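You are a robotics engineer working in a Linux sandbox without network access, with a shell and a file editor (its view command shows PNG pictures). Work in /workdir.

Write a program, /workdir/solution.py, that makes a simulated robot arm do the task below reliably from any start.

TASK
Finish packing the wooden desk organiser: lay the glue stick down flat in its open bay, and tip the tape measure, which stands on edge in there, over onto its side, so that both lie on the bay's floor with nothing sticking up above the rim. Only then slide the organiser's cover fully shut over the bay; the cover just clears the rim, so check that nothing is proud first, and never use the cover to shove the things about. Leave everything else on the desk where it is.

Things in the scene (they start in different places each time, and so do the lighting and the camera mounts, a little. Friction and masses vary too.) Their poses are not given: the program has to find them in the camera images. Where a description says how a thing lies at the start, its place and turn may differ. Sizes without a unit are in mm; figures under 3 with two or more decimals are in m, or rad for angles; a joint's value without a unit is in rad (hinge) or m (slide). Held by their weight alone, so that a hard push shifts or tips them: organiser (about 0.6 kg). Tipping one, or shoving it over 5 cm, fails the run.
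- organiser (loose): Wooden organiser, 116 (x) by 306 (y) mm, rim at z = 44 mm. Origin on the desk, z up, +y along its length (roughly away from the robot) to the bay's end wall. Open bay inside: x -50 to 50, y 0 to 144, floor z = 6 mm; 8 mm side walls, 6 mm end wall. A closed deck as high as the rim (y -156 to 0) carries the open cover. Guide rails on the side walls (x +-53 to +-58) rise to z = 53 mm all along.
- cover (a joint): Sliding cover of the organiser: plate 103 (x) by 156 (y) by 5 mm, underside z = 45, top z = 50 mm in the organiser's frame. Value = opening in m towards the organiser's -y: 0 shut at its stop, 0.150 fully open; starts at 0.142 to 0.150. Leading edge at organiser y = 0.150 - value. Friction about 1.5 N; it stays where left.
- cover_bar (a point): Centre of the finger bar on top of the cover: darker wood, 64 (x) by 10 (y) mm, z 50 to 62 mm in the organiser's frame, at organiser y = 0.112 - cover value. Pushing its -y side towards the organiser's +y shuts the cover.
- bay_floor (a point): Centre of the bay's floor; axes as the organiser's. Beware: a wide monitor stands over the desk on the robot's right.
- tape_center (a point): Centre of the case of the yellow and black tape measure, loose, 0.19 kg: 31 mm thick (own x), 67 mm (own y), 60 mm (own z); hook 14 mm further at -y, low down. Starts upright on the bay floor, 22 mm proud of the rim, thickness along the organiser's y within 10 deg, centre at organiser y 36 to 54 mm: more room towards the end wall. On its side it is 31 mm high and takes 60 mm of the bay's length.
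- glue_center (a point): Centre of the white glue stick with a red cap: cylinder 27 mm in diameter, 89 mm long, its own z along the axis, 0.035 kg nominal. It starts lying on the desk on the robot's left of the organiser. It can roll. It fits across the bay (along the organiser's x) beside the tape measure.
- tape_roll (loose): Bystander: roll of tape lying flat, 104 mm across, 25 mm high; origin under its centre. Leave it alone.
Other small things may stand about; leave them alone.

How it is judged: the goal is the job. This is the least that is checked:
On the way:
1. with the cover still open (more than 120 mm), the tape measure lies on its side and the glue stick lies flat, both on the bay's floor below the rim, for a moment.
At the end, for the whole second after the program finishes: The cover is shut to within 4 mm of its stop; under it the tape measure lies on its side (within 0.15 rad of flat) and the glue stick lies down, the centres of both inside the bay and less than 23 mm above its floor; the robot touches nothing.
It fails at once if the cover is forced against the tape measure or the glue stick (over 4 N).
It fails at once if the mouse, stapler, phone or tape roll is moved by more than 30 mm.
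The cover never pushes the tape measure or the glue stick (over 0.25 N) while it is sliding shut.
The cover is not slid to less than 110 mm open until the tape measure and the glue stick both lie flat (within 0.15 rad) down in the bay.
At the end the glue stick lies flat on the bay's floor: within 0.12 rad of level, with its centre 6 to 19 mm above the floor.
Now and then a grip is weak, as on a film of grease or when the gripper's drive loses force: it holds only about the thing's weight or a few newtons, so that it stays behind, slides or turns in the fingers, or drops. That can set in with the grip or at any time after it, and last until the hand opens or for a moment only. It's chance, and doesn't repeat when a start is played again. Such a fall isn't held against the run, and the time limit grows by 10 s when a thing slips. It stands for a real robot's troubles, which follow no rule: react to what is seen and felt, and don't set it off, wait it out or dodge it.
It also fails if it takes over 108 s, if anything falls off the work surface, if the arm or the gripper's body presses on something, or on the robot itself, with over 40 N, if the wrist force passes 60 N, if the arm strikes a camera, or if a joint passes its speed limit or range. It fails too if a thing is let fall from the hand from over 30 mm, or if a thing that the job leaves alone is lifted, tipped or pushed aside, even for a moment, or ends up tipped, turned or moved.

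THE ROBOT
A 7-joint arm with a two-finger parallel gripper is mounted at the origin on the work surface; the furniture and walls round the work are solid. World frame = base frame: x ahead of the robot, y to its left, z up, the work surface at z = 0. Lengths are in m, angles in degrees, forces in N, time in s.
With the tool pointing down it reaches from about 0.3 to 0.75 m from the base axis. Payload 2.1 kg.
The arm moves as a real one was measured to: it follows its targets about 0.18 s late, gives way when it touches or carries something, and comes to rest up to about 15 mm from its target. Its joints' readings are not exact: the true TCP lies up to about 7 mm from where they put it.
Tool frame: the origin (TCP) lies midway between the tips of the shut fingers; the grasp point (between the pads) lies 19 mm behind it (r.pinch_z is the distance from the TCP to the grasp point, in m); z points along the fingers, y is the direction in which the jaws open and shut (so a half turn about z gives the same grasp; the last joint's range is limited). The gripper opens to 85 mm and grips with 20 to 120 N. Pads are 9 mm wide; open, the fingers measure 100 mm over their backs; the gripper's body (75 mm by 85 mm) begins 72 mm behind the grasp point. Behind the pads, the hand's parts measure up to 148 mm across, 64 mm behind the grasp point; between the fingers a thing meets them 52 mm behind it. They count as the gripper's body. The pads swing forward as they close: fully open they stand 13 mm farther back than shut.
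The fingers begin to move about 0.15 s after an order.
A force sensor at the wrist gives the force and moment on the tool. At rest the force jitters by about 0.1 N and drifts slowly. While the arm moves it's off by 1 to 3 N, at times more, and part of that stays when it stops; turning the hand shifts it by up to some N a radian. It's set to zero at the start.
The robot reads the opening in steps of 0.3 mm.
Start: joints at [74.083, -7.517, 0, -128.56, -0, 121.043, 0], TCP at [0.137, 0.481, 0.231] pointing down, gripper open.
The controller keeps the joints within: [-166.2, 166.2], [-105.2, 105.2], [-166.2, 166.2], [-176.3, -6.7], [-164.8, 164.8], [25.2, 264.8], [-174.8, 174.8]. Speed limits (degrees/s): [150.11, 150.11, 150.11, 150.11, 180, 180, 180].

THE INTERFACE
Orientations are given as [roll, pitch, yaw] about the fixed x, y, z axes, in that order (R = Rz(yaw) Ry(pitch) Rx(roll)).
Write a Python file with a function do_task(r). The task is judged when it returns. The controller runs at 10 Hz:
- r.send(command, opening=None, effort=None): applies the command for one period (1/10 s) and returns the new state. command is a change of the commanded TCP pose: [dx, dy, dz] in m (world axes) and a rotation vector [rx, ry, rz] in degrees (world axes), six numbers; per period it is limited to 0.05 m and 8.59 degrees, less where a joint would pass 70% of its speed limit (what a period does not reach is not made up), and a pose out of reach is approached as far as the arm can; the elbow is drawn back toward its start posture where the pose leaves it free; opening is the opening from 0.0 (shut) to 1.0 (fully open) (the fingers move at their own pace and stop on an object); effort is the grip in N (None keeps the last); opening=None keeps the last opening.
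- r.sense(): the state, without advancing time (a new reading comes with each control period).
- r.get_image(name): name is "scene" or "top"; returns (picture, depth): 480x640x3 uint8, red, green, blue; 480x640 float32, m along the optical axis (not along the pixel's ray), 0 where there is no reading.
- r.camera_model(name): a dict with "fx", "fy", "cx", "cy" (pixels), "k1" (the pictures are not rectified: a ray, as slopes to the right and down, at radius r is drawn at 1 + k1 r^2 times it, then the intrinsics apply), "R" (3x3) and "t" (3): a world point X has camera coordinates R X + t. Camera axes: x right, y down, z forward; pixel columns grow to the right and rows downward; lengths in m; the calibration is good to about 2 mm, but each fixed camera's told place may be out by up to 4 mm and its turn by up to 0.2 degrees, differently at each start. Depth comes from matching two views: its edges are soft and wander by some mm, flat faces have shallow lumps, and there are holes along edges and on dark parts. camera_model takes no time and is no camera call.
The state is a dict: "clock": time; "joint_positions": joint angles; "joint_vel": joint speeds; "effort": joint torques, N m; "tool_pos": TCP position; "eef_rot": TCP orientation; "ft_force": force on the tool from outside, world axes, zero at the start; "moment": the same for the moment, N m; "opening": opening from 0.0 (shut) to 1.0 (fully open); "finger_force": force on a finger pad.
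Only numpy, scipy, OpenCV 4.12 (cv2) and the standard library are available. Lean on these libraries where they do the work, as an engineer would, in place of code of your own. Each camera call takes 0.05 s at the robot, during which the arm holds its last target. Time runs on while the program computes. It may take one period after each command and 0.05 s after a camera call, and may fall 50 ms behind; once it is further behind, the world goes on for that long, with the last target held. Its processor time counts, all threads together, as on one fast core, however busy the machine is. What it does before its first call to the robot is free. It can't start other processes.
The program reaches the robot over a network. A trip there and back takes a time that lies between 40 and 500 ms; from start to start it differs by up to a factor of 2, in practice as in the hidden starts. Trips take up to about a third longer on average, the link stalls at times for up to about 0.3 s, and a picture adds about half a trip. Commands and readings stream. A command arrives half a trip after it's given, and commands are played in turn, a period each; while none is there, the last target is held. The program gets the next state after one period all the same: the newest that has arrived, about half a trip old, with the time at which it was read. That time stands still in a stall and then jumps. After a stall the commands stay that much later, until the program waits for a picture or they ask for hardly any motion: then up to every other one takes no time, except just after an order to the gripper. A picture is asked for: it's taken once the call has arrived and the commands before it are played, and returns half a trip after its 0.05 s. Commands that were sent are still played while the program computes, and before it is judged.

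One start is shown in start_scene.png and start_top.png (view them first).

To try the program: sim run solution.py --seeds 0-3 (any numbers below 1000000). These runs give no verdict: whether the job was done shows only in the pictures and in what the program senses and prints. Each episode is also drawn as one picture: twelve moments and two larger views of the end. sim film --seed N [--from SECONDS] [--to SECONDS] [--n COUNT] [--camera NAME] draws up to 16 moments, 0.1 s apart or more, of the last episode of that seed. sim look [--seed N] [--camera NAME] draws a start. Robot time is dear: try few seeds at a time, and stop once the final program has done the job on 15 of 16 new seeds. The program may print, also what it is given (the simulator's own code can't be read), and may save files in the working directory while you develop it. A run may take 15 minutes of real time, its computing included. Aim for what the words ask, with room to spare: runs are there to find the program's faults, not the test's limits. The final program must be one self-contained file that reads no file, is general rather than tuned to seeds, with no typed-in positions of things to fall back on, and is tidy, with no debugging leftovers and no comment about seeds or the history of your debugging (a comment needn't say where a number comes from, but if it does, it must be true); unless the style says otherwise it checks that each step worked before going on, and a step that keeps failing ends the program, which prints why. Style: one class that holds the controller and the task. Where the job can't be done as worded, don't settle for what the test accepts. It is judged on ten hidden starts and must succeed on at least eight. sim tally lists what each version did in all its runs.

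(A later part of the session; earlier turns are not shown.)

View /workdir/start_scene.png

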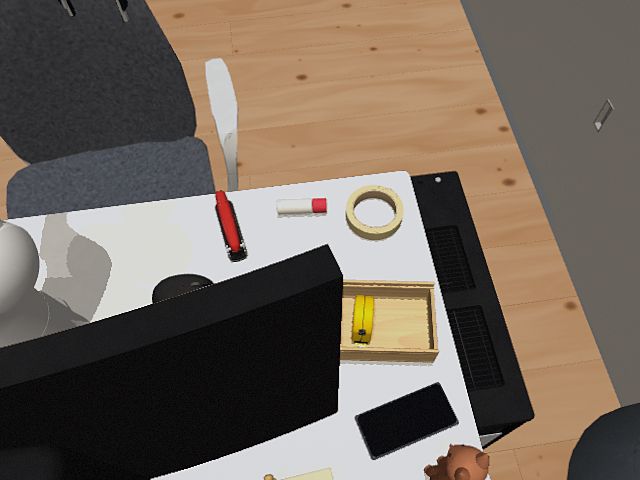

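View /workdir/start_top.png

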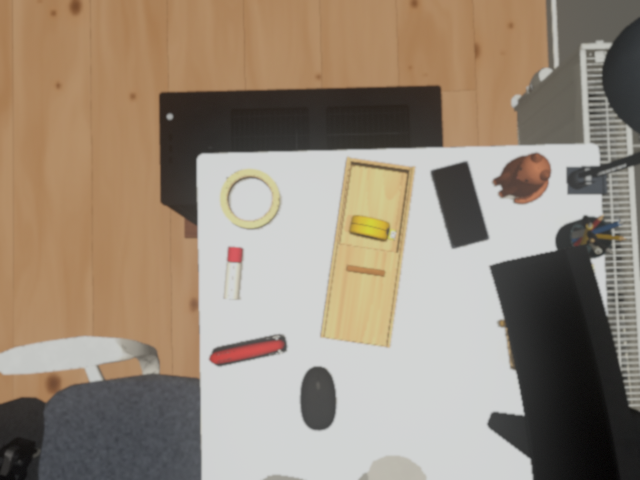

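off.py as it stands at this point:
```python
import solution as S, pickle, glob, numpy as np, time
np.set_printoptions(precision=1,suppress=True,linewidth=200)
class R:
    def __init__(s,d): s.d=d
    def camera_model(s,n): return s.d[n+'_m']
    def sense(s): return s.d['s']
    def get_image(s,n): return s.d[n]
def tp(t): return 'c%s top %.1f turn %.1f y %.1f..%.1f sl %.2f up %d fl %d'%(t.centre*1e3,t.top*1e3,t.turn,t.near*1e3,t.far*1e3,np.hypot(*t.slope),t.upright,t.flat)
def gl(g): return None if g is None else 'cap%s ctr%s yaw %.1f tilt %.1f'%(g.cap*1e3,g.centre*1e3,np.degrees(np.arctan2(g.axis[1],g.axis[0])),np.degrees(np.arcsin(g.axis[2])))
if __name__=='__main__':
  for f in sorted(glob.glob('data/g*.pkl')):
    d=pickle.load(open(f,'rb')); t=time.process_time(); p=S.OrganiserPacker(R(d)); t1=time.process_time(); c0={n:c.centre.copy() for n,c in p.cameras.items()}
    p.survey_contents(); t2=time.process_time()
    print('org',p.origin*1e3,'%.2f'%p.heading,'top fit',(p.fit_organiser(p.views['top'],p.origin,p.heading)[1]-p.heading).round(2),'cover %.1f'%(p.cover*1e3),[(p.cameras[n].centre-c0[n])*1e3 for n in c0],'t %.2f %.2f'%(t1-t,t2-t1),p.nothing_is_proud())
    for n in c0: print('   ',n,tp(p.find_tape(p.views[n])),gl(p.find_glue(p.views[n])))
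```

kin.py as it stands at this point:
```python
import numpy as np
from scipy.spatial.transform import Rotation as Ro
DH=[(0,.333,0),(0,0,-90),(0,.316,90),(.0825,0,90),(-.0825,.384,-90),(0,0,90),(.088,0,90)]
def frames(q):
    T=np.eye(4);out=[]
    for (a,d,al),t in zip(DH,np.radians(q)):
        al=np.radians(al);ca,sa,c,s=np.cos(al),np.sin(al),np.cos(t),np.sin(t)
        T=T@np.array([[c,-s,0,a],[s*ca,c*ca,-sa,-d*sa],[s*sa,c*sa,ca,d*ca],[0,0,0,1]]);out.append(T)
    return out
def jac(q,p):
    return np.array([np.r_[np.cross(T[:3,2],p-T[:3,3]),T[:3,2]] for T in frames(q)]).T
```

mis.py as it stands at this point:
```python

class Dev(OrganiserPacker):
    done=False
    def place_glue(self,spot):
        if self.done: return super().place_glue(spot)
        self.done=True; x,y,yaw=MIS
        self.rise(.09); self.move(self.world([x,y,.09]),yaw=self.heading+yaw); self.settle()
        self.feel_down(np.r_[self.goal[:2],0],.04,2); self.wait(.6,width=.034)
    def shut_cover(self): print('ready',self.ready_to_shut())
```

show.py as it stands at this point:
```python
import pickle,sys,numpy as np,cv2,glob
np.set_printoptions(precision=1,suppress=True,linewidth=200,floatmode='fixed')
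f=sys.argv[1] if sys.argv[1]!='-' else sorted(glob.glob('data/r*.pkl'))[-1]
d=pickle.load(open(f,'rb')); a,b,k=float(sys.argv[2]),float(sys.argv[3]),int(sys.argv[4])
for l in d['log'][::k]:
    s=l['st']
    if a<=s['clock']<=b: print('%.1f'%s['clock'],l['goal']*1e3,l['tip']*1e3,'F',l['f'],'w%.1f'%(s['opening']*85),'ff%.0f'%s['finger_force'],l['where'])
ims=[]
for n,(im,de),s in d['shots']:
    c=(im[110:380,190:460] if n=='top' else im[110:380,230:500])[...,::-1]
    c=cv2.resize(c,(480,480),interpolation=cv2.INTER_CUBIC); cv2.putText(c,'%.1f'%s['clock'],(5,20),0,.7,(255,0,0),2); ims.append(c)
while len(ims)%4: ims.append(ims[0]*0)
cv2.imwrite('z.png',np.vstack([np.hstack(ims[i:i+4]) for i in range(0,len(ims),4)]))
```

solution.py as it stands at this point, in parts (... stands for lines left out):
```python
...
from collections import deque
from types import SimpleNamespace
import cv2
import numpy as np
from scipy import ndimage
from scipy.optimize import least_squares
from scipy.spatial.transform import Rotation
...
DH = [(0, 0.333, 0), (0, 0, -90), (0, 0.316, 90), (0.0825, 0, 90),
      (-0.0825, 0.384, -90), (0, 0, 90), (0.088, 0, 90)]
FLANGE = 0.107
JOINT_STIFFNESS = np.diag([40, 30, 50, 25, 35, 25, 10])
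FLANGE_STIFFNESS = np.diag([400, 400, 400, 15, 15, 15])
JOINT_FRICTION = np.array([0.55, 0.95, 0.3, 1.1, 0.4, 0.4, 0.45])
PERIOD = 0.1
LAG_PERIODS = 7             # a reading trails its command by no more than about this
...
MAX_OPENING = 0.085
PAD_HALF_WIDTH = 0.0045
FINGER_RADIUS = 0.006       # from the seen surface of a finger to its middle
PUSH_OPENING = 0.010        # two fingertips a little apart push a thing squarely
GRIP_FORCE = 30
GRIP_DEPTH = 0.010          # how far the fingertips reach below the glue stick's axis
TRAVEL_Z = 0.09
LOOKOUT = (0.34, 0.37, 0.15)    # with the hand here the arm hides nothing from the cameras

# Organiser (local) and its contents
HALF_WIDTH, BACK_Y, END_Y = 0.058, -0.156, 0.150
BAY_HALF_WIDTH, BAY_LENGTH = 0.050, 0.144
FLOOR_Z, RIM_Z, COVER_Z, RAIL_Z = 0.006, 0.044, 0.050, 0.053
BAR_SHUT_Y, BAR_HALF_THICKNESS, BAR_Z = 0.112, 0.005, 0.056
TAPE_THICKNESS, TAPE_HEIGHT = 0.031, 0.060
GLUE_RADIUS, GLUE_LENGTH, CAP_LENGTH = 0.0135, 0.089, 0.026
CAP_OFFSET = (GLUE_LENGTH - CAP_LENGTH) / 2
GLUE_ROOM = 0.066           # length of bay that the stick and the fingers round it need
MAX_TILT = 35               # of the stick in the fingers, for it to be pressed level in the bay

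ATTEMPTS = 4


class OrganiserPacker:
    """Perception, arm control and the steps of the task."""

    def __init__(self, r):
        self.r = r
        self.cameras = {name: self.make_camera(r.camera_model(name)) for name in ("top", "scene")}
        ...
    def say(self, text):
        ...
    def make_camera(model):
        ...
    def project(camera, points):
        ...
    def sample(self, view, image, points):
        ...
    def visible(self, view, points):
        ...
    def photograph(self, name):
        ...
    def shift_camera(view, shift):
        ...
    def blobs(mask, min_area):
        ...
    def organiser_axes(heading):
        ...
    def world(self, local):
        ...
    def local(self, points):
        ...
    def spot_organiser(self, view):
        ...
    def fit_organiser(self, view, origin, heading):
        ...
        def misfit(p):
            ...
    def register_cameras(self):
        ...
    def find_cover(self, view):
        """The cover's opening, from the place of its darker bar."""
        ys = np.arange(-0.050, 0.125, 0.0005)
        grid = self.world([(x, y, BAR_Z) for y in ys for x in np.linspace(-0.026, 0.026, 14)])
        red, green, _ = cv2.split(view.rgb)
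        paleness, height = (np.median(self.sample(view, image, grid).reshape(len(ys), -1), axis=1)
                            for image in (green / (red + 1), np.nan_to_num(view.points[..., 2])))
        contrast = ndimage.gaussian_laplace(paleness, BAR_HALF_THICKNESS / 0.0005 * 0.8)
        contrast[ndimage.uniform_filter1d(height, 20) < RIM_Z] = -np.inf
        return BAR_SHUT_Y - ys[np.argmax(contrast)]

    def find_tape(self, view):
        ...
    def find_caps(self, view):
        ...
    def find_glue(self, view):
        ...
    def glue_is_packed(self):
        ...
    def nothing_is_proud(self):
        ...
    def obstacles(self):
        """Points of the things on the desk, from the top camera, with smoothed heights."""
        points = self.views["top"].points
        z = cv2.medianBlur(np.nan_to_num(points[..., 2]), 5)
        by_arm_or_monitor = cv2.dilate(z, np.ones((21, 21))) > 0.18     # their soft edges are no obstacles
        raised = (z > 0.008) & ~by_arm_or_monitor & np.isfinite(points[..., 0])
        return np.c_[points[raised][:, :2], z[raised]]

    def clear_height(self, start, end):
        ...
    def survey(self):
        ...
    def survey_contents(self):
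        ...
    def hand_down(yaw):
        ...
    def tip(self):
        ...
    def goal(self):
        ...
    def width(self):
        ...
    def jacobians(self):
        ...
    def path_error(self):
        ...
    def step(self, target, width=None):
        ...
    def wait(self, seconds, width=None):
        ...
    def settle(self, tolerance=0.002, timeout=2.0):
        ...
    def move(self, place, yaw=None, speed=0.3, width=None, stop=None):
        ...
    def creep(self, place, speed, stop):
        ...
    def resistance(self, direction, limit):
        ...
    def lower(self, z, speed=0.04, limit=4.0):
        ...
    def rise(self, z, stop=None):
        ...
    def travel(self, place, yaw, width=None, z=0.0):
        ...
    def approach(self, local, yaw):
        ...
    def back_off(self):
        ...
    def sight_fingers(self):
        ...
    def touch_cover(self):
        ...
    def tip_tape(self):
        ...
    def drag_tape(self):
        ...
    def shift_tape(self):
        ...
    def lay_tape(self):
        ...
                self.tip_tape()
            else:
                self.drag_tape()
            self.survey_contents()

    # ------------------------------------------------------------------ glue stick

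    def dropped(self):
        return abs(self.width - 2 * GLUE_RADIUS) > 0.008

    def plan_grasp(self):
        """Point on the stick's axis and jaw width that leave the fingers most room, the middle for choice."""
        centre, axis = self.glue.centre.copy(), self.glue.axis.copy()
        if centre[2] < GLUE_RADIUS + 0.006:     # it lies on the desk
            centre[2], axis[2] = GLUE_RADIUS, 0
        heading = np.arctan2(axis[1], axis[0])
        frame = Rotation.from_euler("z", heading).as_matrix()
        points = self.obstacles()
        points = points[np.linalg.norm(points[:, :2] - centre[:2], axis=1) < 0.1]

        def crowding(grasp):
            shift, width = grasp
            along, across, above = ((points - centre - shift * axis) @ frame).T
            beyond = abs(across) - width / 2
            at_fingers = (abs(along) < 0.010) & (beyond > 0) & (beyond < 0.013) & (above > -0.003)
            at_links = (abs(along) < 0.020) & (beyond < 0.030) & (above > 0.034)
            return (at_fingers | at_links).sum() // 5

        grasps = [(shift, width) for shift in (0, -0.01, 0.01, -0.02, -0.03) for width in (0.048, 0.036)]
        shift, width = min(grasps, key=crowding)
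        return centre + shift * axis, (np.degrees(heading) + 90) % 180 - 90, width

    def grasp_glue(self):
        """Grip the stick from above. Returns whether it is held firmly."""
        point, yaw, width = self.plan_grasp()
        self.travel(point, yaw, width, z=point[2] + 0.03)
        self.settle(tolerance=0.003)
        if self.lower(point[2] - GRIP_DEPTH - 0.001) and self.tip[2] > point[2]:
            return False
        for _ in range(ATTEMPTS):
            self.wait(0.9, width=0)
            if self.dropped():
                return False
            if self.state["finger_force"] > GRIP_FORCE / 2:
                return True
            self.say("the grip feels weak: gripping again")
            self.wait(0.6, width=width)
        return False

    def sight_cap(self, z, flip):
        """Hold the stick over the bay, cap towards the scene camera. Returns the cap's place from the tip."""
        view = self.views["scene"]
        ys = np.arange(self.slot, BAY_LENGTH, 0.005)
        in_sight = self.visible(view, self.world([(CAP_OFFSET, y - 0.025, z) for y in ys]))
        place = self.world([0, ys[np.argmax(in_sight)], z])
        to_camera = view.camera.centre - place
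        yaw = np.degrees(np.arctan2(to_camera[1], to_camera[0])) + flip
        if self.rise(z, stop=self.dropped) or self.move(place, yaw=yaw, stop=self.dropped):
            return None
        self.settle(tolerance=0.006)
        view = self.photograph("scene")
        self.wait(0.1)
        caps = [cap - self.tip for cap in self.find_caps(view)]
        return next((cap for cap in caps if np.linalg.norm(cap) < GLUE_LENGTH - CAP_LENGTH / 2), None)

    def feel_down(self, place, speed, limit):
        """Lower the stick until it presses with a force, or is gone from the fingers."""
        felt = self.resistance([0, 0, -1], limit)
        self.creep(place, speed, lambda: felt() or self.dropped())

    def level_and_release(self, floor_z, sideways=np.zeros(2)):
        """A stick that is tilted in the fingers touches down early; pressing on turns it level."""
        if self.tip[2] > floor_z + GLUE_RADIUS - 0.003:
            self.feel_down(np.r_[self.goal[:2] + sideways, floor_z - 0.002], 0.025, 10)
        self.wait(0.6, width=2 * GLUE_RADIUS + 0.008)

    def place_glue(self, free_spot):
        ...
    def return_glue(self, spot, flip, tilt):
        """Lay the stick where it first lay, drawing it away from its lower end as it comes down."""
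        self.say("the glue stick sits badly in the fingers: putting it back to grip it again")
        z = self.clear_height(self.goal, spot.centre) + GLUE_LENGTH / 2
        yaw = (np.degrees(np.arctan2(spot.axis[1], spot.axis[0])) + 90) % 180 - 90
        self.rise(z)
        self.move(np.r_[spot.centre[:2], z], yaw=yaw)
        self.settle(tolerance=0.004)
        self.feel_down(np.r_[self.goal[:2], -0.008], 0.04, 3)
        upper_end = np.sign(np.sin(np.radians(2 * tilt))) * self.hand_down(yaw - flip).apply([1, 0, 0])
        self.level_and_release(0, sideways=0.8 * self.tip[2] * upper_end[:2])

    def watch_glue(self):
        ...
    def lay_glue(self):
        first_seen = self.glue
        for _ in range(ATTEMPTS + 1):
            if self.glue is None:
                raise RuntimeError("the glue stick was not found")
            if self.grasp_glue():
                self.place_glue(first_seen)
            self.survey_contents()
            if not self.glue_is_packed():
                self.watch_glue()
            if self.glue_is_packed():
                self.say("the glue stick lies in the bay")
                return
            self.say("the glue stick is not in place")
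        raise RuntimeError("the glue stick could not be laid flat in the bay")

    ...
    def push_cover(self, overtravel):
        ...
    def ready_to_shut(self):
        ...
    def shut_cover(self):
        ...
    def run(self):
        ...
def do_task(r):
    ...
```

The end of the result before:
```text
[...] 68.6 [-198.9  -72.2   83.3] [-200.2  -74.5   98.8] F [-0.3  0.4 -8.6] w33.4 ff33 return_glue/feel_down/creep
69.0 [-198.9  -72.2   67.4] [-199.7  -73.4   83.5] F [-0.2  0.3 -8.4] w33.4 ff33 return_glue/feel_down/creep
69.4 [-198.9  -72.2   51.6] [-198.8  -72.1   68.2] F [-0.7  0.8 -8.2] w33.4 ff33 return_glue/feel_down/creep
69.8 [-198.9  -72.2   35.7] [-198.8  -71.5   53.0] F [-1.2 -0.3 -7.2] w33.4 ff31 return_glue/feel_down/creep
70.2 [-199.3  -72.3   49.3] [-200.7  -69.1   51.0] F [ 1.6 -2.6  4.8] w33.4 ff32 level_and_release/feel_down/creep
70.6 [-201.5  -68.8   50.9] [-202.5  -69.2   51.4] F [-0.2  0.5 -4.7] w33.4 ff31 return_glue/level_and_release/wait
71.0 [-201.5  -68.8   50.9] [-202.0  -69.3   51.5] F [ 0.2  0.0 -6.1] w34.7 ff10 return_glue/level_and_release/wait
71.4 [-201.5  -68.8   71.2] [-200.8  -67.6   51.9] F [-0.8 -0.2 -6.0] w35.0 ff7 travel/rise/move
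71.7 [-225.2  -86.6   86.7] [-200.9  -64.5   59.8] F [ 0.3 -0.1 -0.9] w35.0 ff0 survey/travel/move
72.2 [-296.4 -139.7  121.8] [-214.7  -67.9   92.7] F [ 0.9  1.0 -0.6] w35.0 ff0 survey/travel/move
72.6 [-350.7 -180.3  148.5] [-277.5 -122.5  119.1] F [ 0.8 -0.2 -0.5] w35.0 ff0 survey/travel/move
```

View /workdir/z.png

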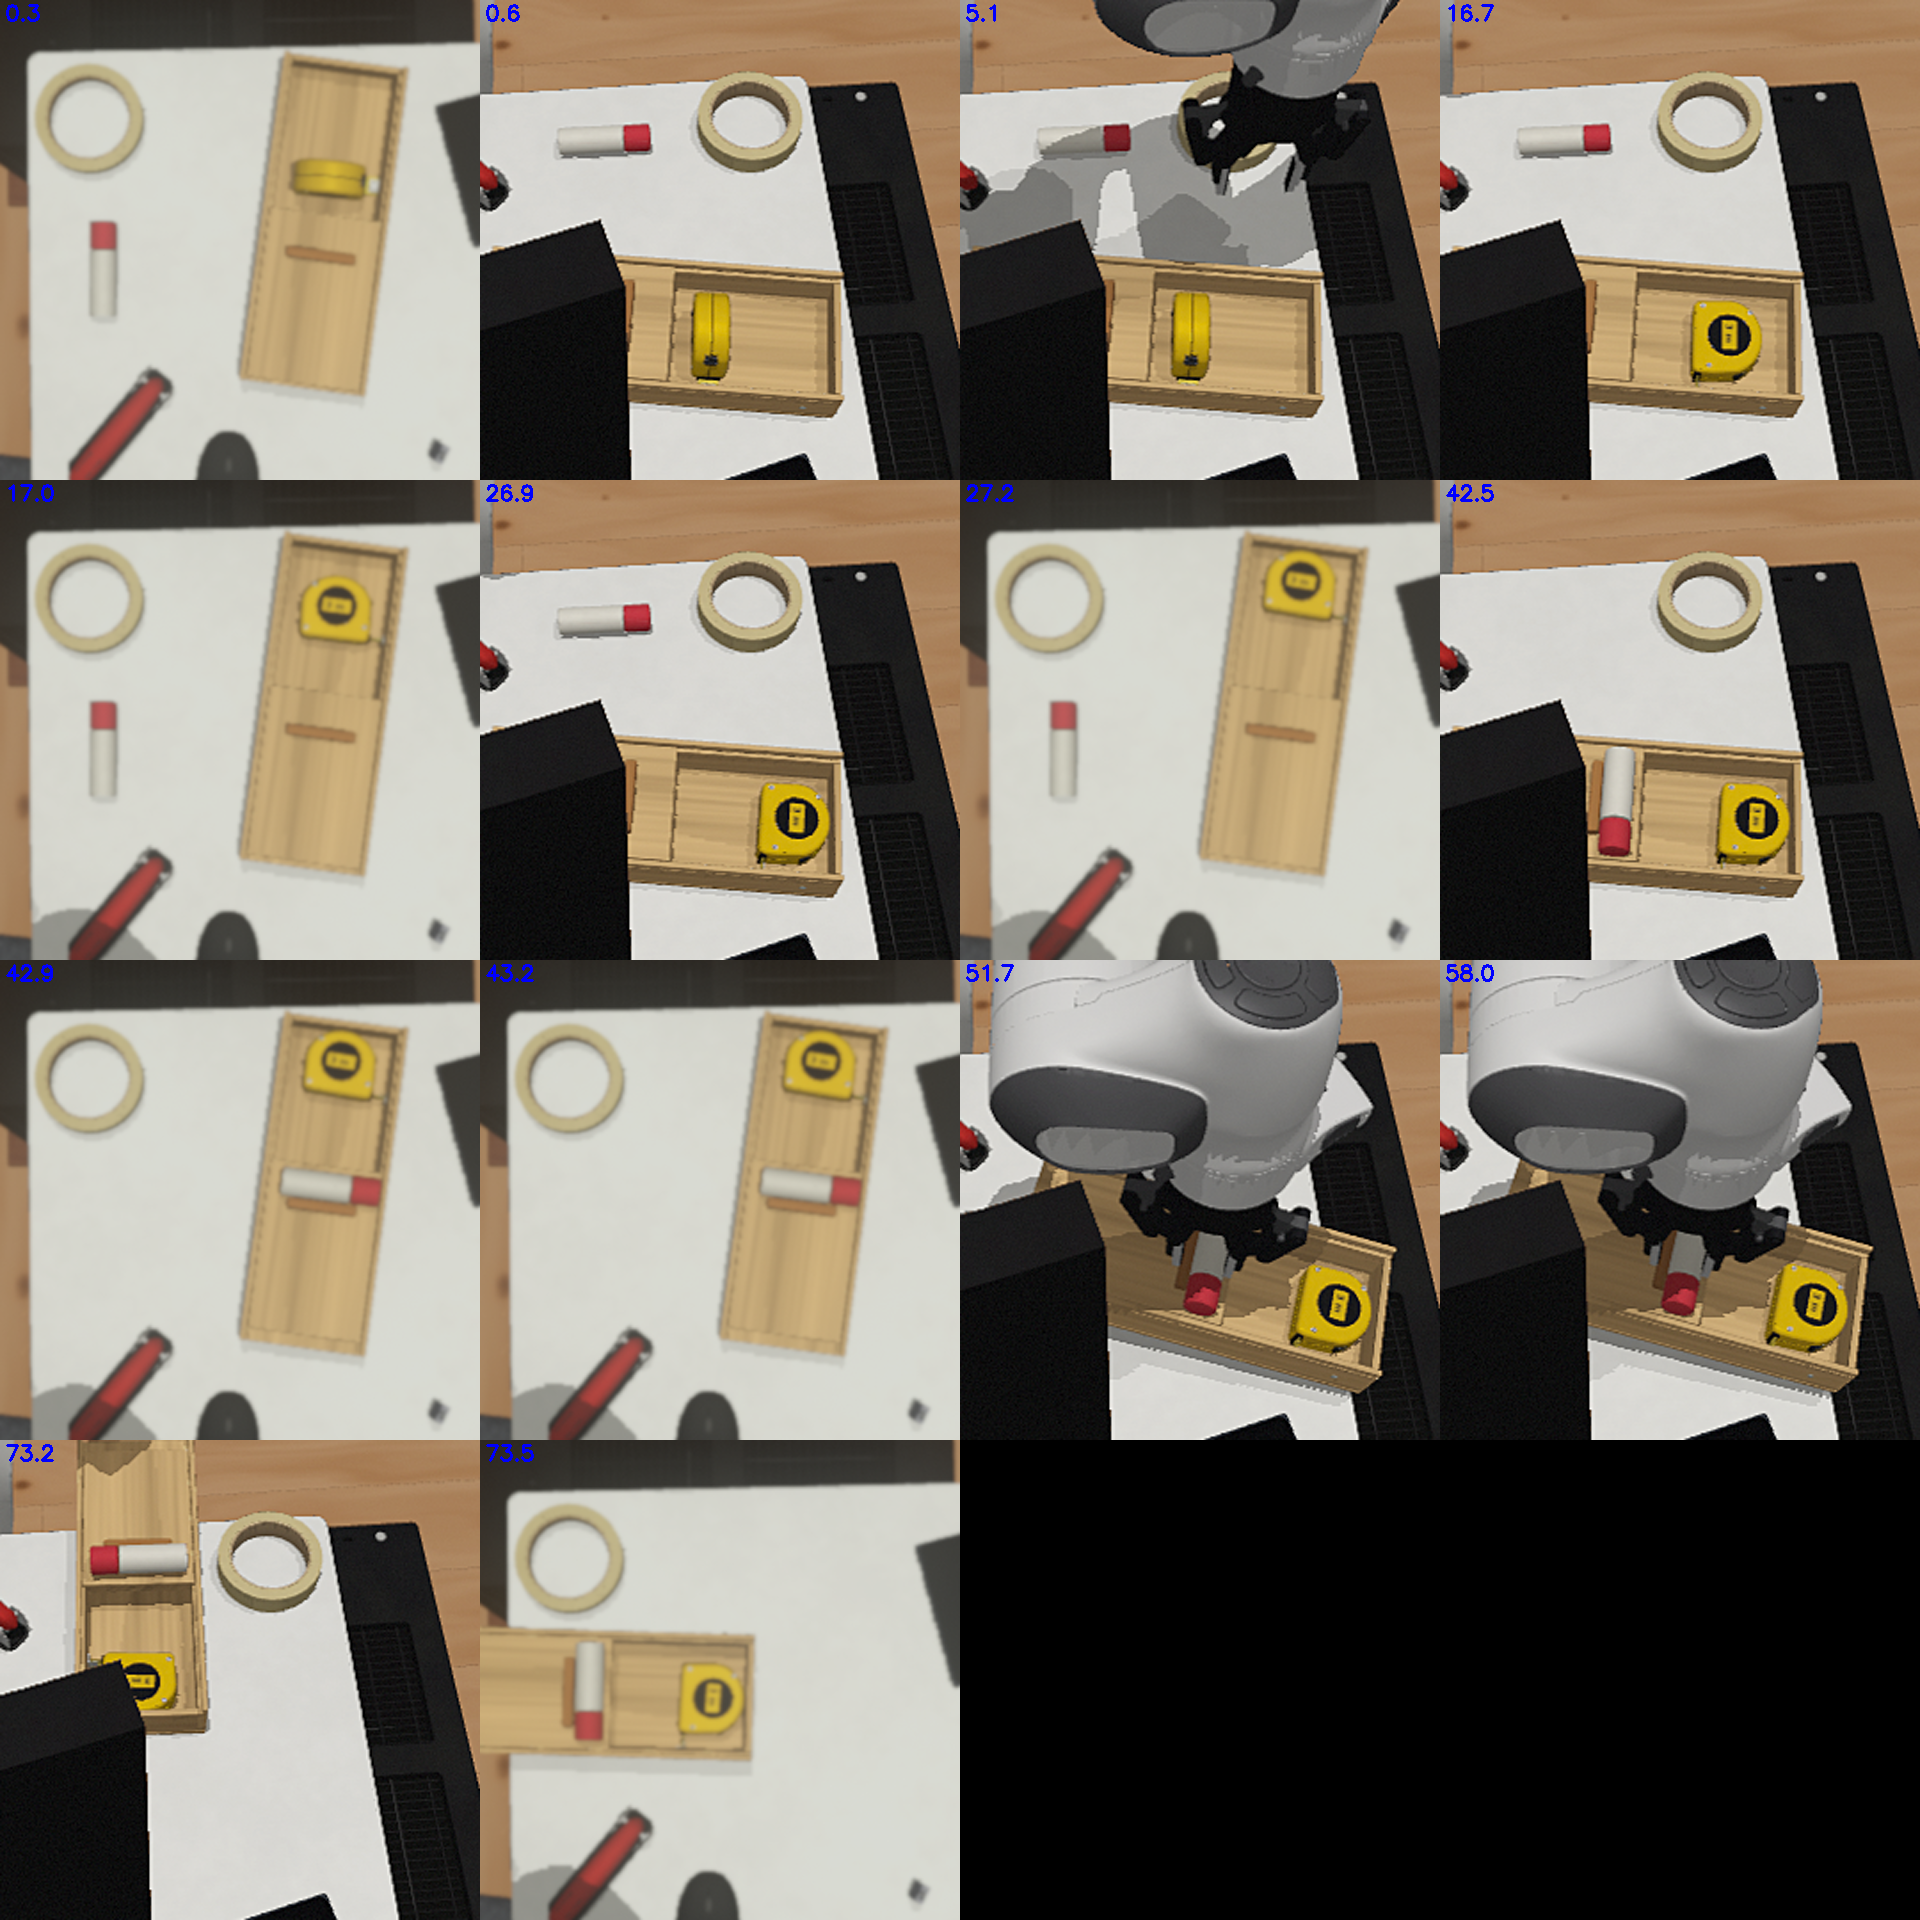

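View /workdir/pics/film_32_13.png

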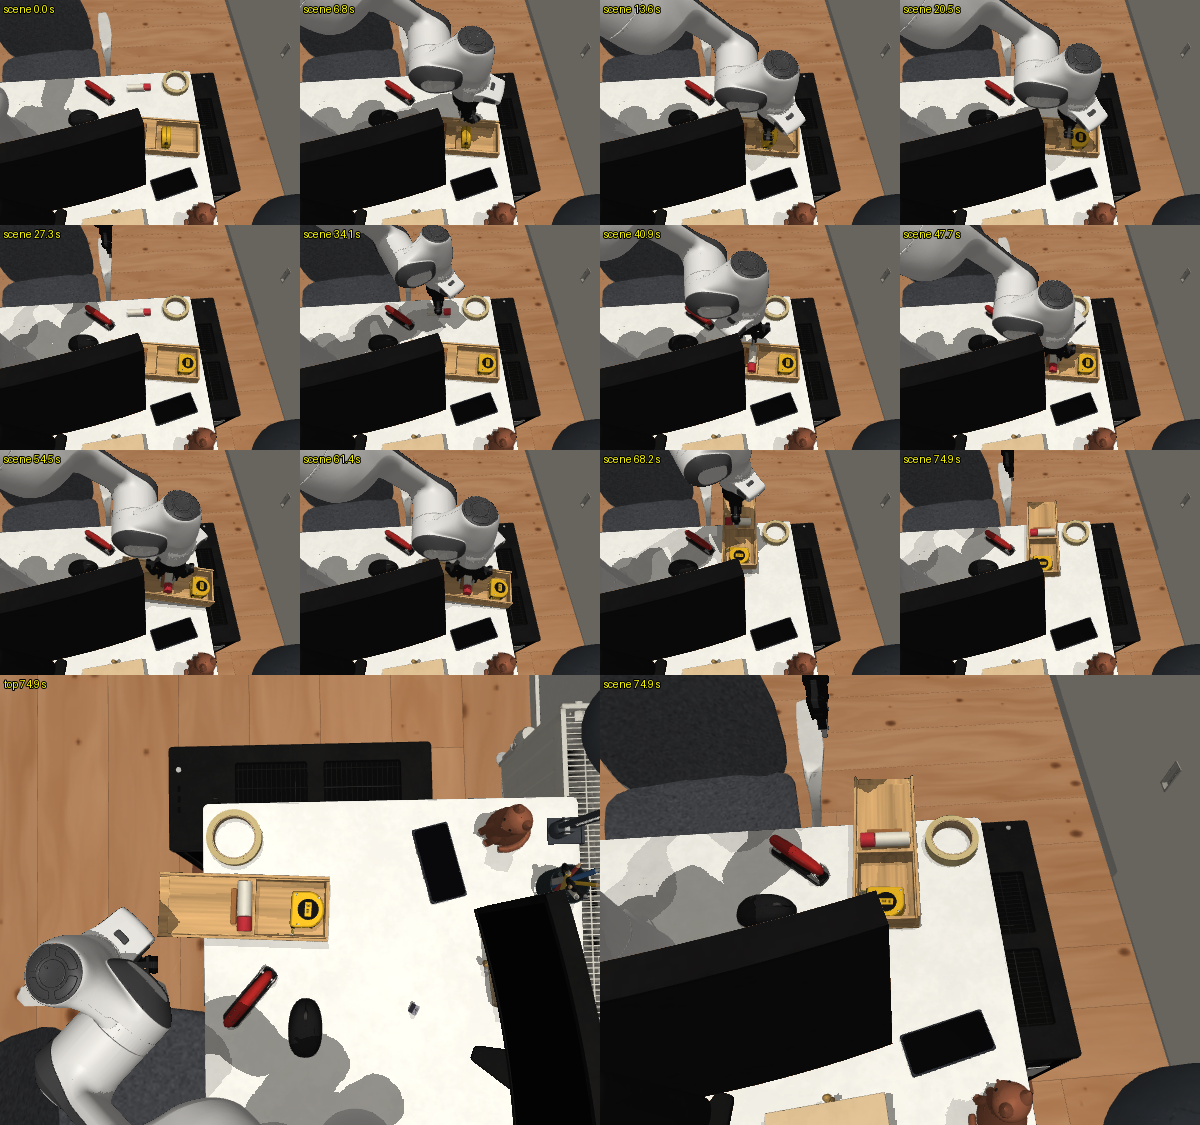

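```bash
cd /workdir; python3 - <<'E'
s=open('solution.py').read()
def rep(a,b):
    global s
    assert s.count(a)==1,a
    s=s.replace(a,b)
def between(a,b,new):
    global s
    i=s.index(a); j=s.index(b,i); s=s[:i]+new+s[j:]
rep("BAR_SHUT_Y, BAR_HALF_THICKNESS, BAR_Z = 0.112, 0.005, 0.056","BAR_SHUT_Y, BAR_HALF_WIDTH, BAR_HALF_THICKNESS, BAR_TOP_Z = 0.112, 0.032, 0.005, 0.062")
rep("self.world([(x, y, BAR_Z) for y in ys for x in np.linspace(-0.026, 0.026, 14)])","self.world([(x, y, (COVER_Z + BAR_TOP_Z) / 2)\n                           for y in ys for x in np.linspace(-0.8, 0.8, 14) * BAR_HALF_WIDTH])")
rep('''        return np.c_[points[raised][:, :2], z[raised]]
''','''        bar = [(x, BAR_SHUT_Y - self.cover + y, BAR_TOP_Z)
               for x in np.linspace(-1, 1, 33) * BAR_HALF_WIDTH for y in np.linspace(-1, 1, 6) * BAR_HALF_THICKNESS]
        rails = [(side * (HALF_WIDTH - inset), y, RAIL_Z)
                 for side in (-1, 1) for inset in (0, 0.004) for y in np.linspace(BACK_Y, END_Y, 150)]
        return np.r_[np.c_[points[raised][:, :2], z[raised]], self.world(bar + rails)]
''')
rep('''"""Points of the things on the desk, from the top camera, with smoothed heights."""''','''"""Points on the things on the desk, with the organiser's thin parts, which depth blurs, put in."""''')
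between("    def dropped(self)","    def sight_cap",'''    def dropped(self):
        """Whether the jaws are shut on anything other than just the stick."""
        return not -0.008 < self.width - 2 * GLUE_RADIUS < 0.002

    @staticmethod
    def yaw_along(axis):
        return (np.degrees(np.arctan2(axis[1], axis[0])) + 90) % 180 - 90

    def plan_grasp(self):
        """Point on the stick's axis and jaw width that leave the fingers most room, the middle for choice."""
        centre, axis = self.glue.centre.copy(), self.glue.axis.copy()
        if centre[2] < GLUE_RADIUS + 0.006:     # it lies on the desk
            centre[2], axis[2] = GLUE_RADIUS, 0
        yaw = self.yaw_along(axis)
        frame = Rotation.from_euler("z", yaw, degrees=True).as_matrix()
        points = self.obstacles()
        points = points[np.linalg.norm(points[:, :2] - centre[:2], axis=1) < 0.1]

        def grasp(shift, width):
            point = centre + shift * axis
            along, across, above = ((points - point) @ frame).T
            along, across = abs(along), abs(across)
            at_fingers = ((along < 0.009) & (across > GLUE_RADIUS + 0.005) & (across < width / 2 + 0.013)
                          & (above > -0.006))
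            at_links = (along < 0.020) & (across < width / 2 + 0.030) & (above > 0.042)
            return SimpleNamespace(point=point, yaw=yaw, width=width, crowding=(at_fingers | at_links).sum() // 5)

        return min((grasp(shift, width) for shift in (0, -0.01, 0.01, -0.02, -0.03) for width in (0.048, 0.036)),
                   key=lambda option: option.crowding)

    def roll_glue_clear(self):
        """Roll a stick away from the bar or the outer wall that it lies against. Returns whether it lay so."""
        x, y, z = self.local(self.glue.centre)
        from_bar, from_wall = y - (BAR_SHUT_Y - self.cover), abs(x) - HALF_WIDTH
        if z > COVER_Z + 0.007 and abs(x) < HALF_WIDTH and abs(from_bar) < 0.035:
            away, behind, z = np.array([0, np.sign(from_bar), 0]), 0.022, BAR_TOP_Z + 0.004
        elif z < GLUE_RADIUS + 0.006 and 0 < from_wall < 0.04:
            away, behind, z = np.array([np.sign(x), 0, 0]), np.clip(from_wall - 0.010, 0.003, 0.022), GLUE_RADIUS
        else:
            return False
        self.say("rolling the glue stick clear of the organiser")
        direction = away @ self.organiser_axes(self.heading)
        if not self.approach([x, y, z] - behind * away, self.yaw_along(direction)):
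            z = self.tip[2] - 0.002             # the fingers are on top of the stick: roll it under them
        self.creep(np.r_[(self.glue.centre + 0.015 * direction)[:2], z], 0.025, self.resistance(direction, 4))
        return True

    def grasp_glue(self, grasp):
        """Grip the stick from above. Returns whether it is held firmly; if not, the fingers are open."""
        self.travel(grasp.point, grasp.yaw, grasp.width)
        self.settle(tolerance=0.003)
        if self.lower(grasp.point[2] - GRIP_DEPTH - 0.001) and self.tip[2] > grasp.point[2]:
            return False
        for _ in range(ATTEMPTS):
            self.wait(0.9, width=0)
            missed, firm = self.dropped(), self.state["finger_force"] > GRIP_FORCE / 2
            if firm and not missed:
                return True
            self.wait(0.6, width=grasp.width)
            if missed:
                break
            self.say("the grip felt weak: gripping again")
        return False

''')
rep('''        yaw = (np.degrees(np.arctan2(spot.axis[1], spot.axis[0])) + 90) % 180 - 90
''','''        yaw = self.yaw_along(spot.axis)
''')
rep('''            if self.grasp_glue():
''','''            grasp = self.plan_grasp()
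            if not (grasp.crowding and self.roll_glue_clear()) and self.grasp_glue(grasp):
''')
rep("for _ in range(ATTEMPTS + 1):\n            if self.glue is None","for _ in range(GLUE_ATTEMPTS):\n            if self.glue is None")
rep("ATTEMPTS = 4\n","ATTEMPTS = 4\nGLUE_ATTEMPTS = 6           # getting a dropped stick back can take several of them\n")
open('solution.py','w').write(s)
E
cat > steep.py <<'E'

class Dev(OrganiserPacker):
    pitch=0; done=False
    def hand_down(self,yaw): return Rotation.from_euler("xyz",[180,self.pitch,yaw],degrees=True)
    def ramp(self,p):
        for v in np.linspace(self.pitch,p,20): self.pitch=v; self.step(self.target)
        self.wait(.5)
    def grasp_glue(self,g):
        if self.done: return super().grasp_glue(g)
        self.done=True
        self.travel(g.point,g.yaw,g.width); self.ramp(-PITCH); self.settle()
        d=self.hand_down(g.yaw).apply([0,0,1]); self.move(np.r_[(g.point+.007*d)[:2],self.goal[2]]); self.settle(); self.lower(g.point[2]+.007*d[2]); self.wait(.9,width=0)
        self.rise(.11); self.ramp(0); return True
    def shut_cover(self): print('ready',self.ready_to_shut())
E
cat > lean.py <<'E'

class Dev(OrganiserPacker):
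    done=False
    def tip_tape(self):
        if self.done: return super().tip_tape()
        self.done=True; x=self.tape.centre[0]
        self.approach([x,self.tape.centre[1]-.030,.018],self.heading)
        self.creep(self.world([x,.058,.018]),.025,lambda:False); self.back_off()
    def lay_glue(self): pass
    def shut_cover(self): pass
E
(cat solution.py; echo "MIS=[0,-0.015,-90]"; cat mis.py tail.py) > dev0.py
(cat solution.py; echo "MIS=[-0.085,0.03,0]"; cat mis.py tail.py | sed 's/self.wait(.6,width=.034)/self.wait(.6,width=.03); self.rise(.08); self.approach([-.115,y,.012],self.heading-90); self.creep(self.world([-.09,y,.012]),.02,lambda:False)/') > dev1.py
(cat solution.py; echo "PITCH=48"; cat steep.py tail.py) > dev2.py
cat solution.py lean.py tail.py > dev3.py
sim run dev0.py --seeds 13 >o0.txt & sim run dev1.py --seeds 14 > o1.txt & sim run dev2.py --seeds 12 > o2.txt & sim run dev3.py --seeds 12 > o3.txt; wait; cat o?.txt
```

```text
seed 13: ran (55.45 s, 0.38 s of it while the program computed)
  peaks (forces smoothed over 0.04 s; joint_speed as a share of its limit): {'wrist_N': 11.16, 'joint_speed': 0.38}
  printed:
      glue (array([-199.5,  -72.1,   13. ]), array([-0.1 ,  0.99, -0.  ])) tape [-2.1 38.9] 64.5 near 25 turn 2 cover 145.5
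      glue (array([-199.2,  -72.4,   14.6]), array([-0.1 ,  0.99, -0.01])) tape [ 1.5 87.4] 38.0 near 59 turn -13 cover 144.0
      glue (array([-198.8,  -72.2,   13.3]), array([-0.12,  0.99,  0.  ])) tape [  4.  111.9] 37.6 near 81 turn -26 cover 144.5
    [ 26.3 s] the tape measure lies flat, with 76 mm free beside it
    [ 33.8 s] the grip felt weak: gripping again
      glue (array([ 7.6, -9.7, 61. ]), array([1.  , 0.  , 0.02])) tape [  2.3 111.9] 38.5 near 82 turn -15 cover 139.5
    [ 43.3 s] the glue stick is not in place
    [ 43.3 s] rolling the glue stick clear of the organiser
      glue (array([-0.3, 68.6, 18.9]), array([ 1.  , -0.04,  0.04])) tape [  1.9 111.2] 38.4 near 81 turn -14 cover 140.0
    [ 53.1 s] the glue stick lies in the bay
    ready True
    organiser moved [([-0.0, 0.0], -0.0), ([0.0, 0.1], -0.0), ([-0.1, 0.1], -0.0), ([-0.0, 0.0], 0.0)]
    cover 140.0 weak []
    data/r1799227311485.pkl
seed 13 drawn, picture: /workdir/pics/film_35_13.png
1 run
seed 14: ran (88.53 s, 0.34 s of it while the program computed)
  peaks (forces smoothed over 0.04 s; joint_speed as a share of its limit): {'wrist_N': 12.02, 'joint_speed': 0.42}
  printed:
      glue (array([-164.9,   20. ,   13.1]), array([0.46, 0.89, 0.  ])) tape [ 0.6 42.6] 63.1 near 28 turn 3 cover 143.5
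      glue (array([-165.2,   20.9,   11.8]), array([0.46, 0.89, 0.  ])) tape [-1.3 92. ] 38.7 near 63 turn -2 cover 142.5
      glue (array([-165.2,   20.8,   12.4]), array([0.46, 0.88, 0.03])) tape [  0.8 109.2] 37.8 near 79 turn 7 cover 142.5
    [ 24.8 s] the tape measure lies flat, with 72 mm free beside it
      glue (array([-70.5,  26.7,  13.2]), array([0.  , 1.  , 0.02])) tape [  1.4 109.2] 38.6 near 80 turn 7 cover 142.5
    [ 48.9 s] the glue stick is not in place
    [ 48.9 s] rolling the glue stick clear of the organiser
      glue (array([-78.7,  27. ,  11.3]), array([-0.  ,  1.  ,  0.02])) tape [  0.4 109.7] 38.8 near 81 turn 13 cover 142.5
    [ 58.4 s] the glue stick is not in place
    [ 58.4 s] rolling the glue stick clear of the organiser
      glue (array([-107.3,   27.7,   12. ]), array([ 0.06,  1.  , -0.01])) tape [  0.1 109.1] 38.2 near 80 turn 8 cover 142.5
    [ 67.3 s] the glue stick is not in place
      cap [35.6 -0.2 -9.6] offset [ 2.8 -6.2  3. ] t 78.1
      glue (array([ 3.3, 41.4, 18.5]), array([1.  , 0.01, 0.02])) tape [ -0.2 109. ] 37.7 near 80 turn 5 cover 142.5
    [ 86.2 s] the glue stick lies in the bay
    ready True
    organiser moved [([-0.1, -0.2], 0.0), ([-0.2, -0.2], 0.0), ([0.1, -2.7], -0.6), ([0.1, -2.9], -0.7), ([0.1, -2.9], -0.6), ([0.1, -2.9], -0.7)]
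    cover 142.5 weak []
    data/r1799227373191.pkl
seed 14 drawn, picture: /workdir/pics/film_36_14.png
1 run
seed 12: stopped at 19.23 s: the arm or the gripper's body pressed on something with over 40 N (arm forearm on monitor_c1) (19.23 s, 0.27 s of it while the program computed)
  peaks (forces smoothed over 0.04 s; joint_speed as a share of its limit): {'wrist_N': 5.01, 'joint_speed': 0.69}
  printed:
      glue (array([-118.1,  -57.6,   12.9]), array([-0.28,  0.96,  0.01])) tape [-4.6 50.2] 64.2 near 36 turn -0 cover 149.5
      glue (array([-115.4,  -58. ,   13.2]), array([-0.35,  0.94,  0.01])) tape [ -3. 100.] 39.2 near 71 turn -7 cover 148.5
    [ 15.3 s] the tape measure lies flat, with 69 mm free beside it
    organiser moved [([-0.0, 0.5], 0.0)]
    cover 148.5 weak []
    data/r1799227241654.pkl
seed 12 drawn, picture: /workdir/pics/film_34_12.png
1 run
seed 12: ran (29.69 s, 0.16 s of it while the program computed)
  peaks (forces smoothed over 0.04 s; joint_speed as a share of its limit): {'wrist_N': 5.26, 'joint_speed': 0.37}
  printed:
      glue (array([-117. ,  -57.2,   12.1]), array([-0.32,  0.95, -0.02])) tape [-6.  50.9] 64.4 near 36 turn -3 cover 149.5
      glue (array([-116.9,  -58.4,   12.6]), array([-0.3 ,  0.95,  0.02])) tape [-5.8 76.6] 65.5 near 61 turn -3 cover 148.0
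      glue (array([-117.4,  -58.9,   12.1]), array([-0.29,  0.96, -0.02])) tape [ -3.3 112.9] 37.8 near 83 turn -43 cover 148.5
    [ 27.7 s] the tape measure lies flat, with 82 mm free beside it
    organiser moved [([-0.1, 0.5], -0.0), ([0.3, 0.6], -0.0)]
    cover 148.5 weak []
    data/r1799227265566.pkl
seed 12 drawn, picture: /workdir/pics/film_33_12.png
1 run
```

```bash
cd /workdir; (cat solution.py; echo "PITCH=-42"; cat steep.py tail.py) > dev2.py
(cat solution.py; sed 's/x,.058,.018/x,.074,.018/' lean.py; cat tail.py) > dev3.py
sim run dev2.py --seeds 12 > o2.txt & sim run dev3.py --seeds 12 > o3.txt; wait; cat o2.txt o3.txt
python3 - <<'E'
from off import *
from kin import frames
from scipy.spatial import cKDTree
import cv2
for f in sorted(glob.glob('data/r*.pkl')):
    d=pickle.load(open(f,'rb')); sh=d['shots']
    if len(d['log'])<150: continue
    dd=dict(top=sh[0][1],scene=sh[1][1],top_m=d['top_m'],scene_m=d['scene_m'],s=sh[0][2])
    p=S.OrganiserPacker(R(dd)); p.survey_contents()
    v=p.views['top']; P=v.points; ok=(cv2.erode(v.value,np.ones((3,3)))<70)&(P[...,2]>.3)&(P[...,1]<-.1)
    T=cKDTree(P[ok][:,:2]); best=[9,9]
    for l in d['log']:
        F=frames(l['st']['joint_positions']); seg=np.linspace(F[3][:3,3],F[4][:3,3],8)
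        best=np.minimum(best,[T.query(seg[:,:2])[0].min(),T.query(F[6][:2,3])[0]])
    print(f[-9:],'org y %.0f hd %.0f'%(p.origin[1]*1e3,p.heading),'forearm axis, wrist axis to monitor',best*1e3,'q3',min(l['st']['joint_positions'][2] for l in d['log']).round(),max(l['st']['joint_positions'][2] for l in d['log']).round())
E
```

```text
seed 12: ran (70.46 s, 0.17 s of it while the program computed)
  peaks (forces smoothed over 0.04 s; joint_speed as a share of its limit): {'wrist_N': 19.09, 'joint_speed': 0.37}
  printed:
      glue (array([-118.3,  -57.8,   13.1]), array([-0.28,  0.96,  0.02])) tape [-5.3 51.2] 63.6 near 37 turn 2 cover 149.5
      glue (array([-117.7,  -58.7,   12.4]), array([-0.27,  0.96,  0.03])) tape [ -3.8 101.3] 39.0 near 72 turn -11 cover 148.5
    [ 15.3 s] the tape measure lies flat, with 70 mm free beside it
      cap [ 29.6   0.7 -26.8] offset [ 2.1 -2.9  3.1] t 32.1
      cap [ 27.2  -1.7 -27.4] offset [ 2.1 -2.9  3.1] t 37.6
    [ 37.6 s] the glue stick sits badly in the fingers: putting it back to grip it again
      glue (array([-119.7,  -36.6,   12.6]), array([-0.27,  0.96, -0.03])) tape [ -2.8 101.2] 38.9 near 71 turn -7 cover 148.5
    [ 48.8 s] the glue stick is not in place
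      cap [ 35.9  -0.3 -11.4] offset [ 2.1 -2.9  3.1] t 60.5
      glue (array([ 2.7, 33.7, 18.2]), array([ 1.  , -0.01,  0.04])) tape [ -2.9 101.4] 38.8 near 72 turn -11 cover 148.5
    [ 68.3 s] the glue stick lies in the bay
    ready True
    organiser moved [([-0.1, 0.5], 0.0), ([-0.0, 0.4], -0.0), ([-0.1, 0.5], -0.0)]
    cover 148.5 weak []
    data/r1799227518953.pkl
seed 12 drawn, picture: /workdir/pics/film_37_12.png
1 run
seed 12: ran (49.19 s, 0.25 s of it while the program computed)
  peaks (forces smoothed over 0.04 s; joint_speed as a share of its limit): {'wrist_N': 15.56, 'joint_speed': 0.37}
  printed:
      glue (array([-117. ,  -57.2,   12.4]), array([-0.32,  0.95,  0.01])) tape [-3.9 52.2] 64.0 near 38 turn -3 cover 149.5
      glue (array([-117. ,  -58.5,   13. ]), array([-0.3 ,  0.96,  0.02])) tape [-4.7 92.9] 64.2 near 77 turn -2 cover 148.0
      glue (array([-116. ,  -58.2,   12.8]), array([-0.33,  0.94,  0.03])) tape [ -2.7 121.6] 59.1 near 101 turn -3 cover 148.5
      glue (array([-116.5,  -58.4,   12.4]), array([-0.31,  0.95,  0.03])) tape [ -2.6 120. ] 57.3 near 98 turn -12 cover 148.5
      glue (array([-116.1,  -58.1,   11.8]), array([-0.33,  0.94,  0.  ])) tape [ -3.3 120.8] 58.3 near 100 turn -7 cover 148.5
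    [ 47.0 s] giving up: the tape measure would not lie flat with room beside it
    organiser moved [([-0.0, 0.5], 0.0), ([0.1, 0.5], 0.0), ([0.1, 0.5], 0.0), ([0.1, 0.5], 0.0)]
    cover 148.5 weak []
    data/r1799227491044.pkl
seed 12 drawn, picture: /workdir/pics/film_38_12.png
1 run
51147.pkl org y 30 hd -14 forearm axis, wrist axis to monitor [185.6 209.9] q3 -27.0 16.0
25579.pkl org y -6 hd 13 forearm axis, wrist axis to monitor [141.  172.5] q3 -29.0 -0.0
28109.pkl org y 48 hd 3 forearm axis, wrist axis to monitor [206.  222.8] q3 -26.0 -0.0
32277.pkl org y 20 hd -12 forearm axis, wrist axis to monitor [164.3 192.6] q3 -28.0 -0.0
35504.pkl org y -50 hd 12 forearm axis, wrist axis to monitor [ 98.9 128.9] q3 -31.0 -0.0
84287.pkl org y -6 hd 13 forearm axis, wrist axis to monitor [180.3 164.1] q3 -29.0 17.0
85501.pkl org y 48 hd 3 forearm axis, wrist axis to monitor [214.5 218.2] q3 -26.0 14.0
95350.pkl org y 20 hd -12 forearm axis, wrist axis to monitor [172.4 196.8] q3 -28.0 16.0
02551.pkl org y -50 hd 12 forearm axis, wrist axis to monitor [138.1 114.8] q3 -31.0 18.0
83125.pkl org y -9 hd -5 forearm axis, wrist axis to monitor [169.2 174.4] q3 -29.0 17.0
89452.pkl org y -45 hd -4 forearm axis, wrist axis to monitor [131.8 131.6] q3 -32.0 19.0
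64185.pkl org y -50 hd -10 forearm axis, wrist axis to monitor [125.9 130.8] q3 -31.0 19.0
67989.pkl org y 55 hd -11 forearm axis, wrist axis to monitor [205.6 236. ] q3 -25.0 14.0
78851.pkl org y -12 hd 8 forearm axis, wrist axis to monitor [169.6 155.6] q3 -29.0 18.0
09437.pkl org y -69 hd 8 forearm axis, wrist axis to monitor [116.6  93.9] q3 -34.0 20.0
98724.pkl org y 70 hd -10 forearm axis, wrist axis to monitor [220.5 249.9] q3 -25.0 15.0
94624.pkl org y 46 hd 8 forearm axis, wrist axis to monitor [214.9 222.8] q3 -25.0 16.0
72938.pkl org y -8 hd -9 forearm axis, wrist axis to monitor [163.2 173.5] q3 -29.0 19.0
46748.pkl org y -4 hd 10 forearm axis, wrist axis to monitor [169.2 167.5] q3 -28.0 19.0
52459.pkl org y 70 hd -10 forearm axis, wrist axis to monitor [222.7 250.7] q3 -25.0 15.0
65693.pkl org y 46 hd 8 forearm axis, wrist axis to monitor [206.7 224.3] q3 -25.0 16.0
89893.pkl org y -4 hd 10 forearm axis, wrist axis to monitor [168.4 166.4] q3 -28.0 19.0
99249.pkl org y -8 hd -9 forearm axis, wrist axis to monitor [161.7 168.3] q3 -29.0 19.0
65566.pkl org y 46 hd 8 forearm axis, wrist axis to monitor [216.7 224.9] q3 -25.0 16.0
11485.pkl org y -8 hd -9 forearm axis, wrist axis to monitor [162.7 163.9] q3 -29.0 19.0
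73191.pkl org y -4 hd 10 forearm axis, wrist axis to monitor [169.6 167.2] q3 -28.0 19.0
91044.pkl org y 46 hd 8 forearm axis, wrist axis to monitor [216.2 224.2] q3 -25.0 16.0
18953.pkl org y 46 hd 8 forearm axis, wrist axis to monitor [217.4 224.3] q3 -25.0 16.0
```

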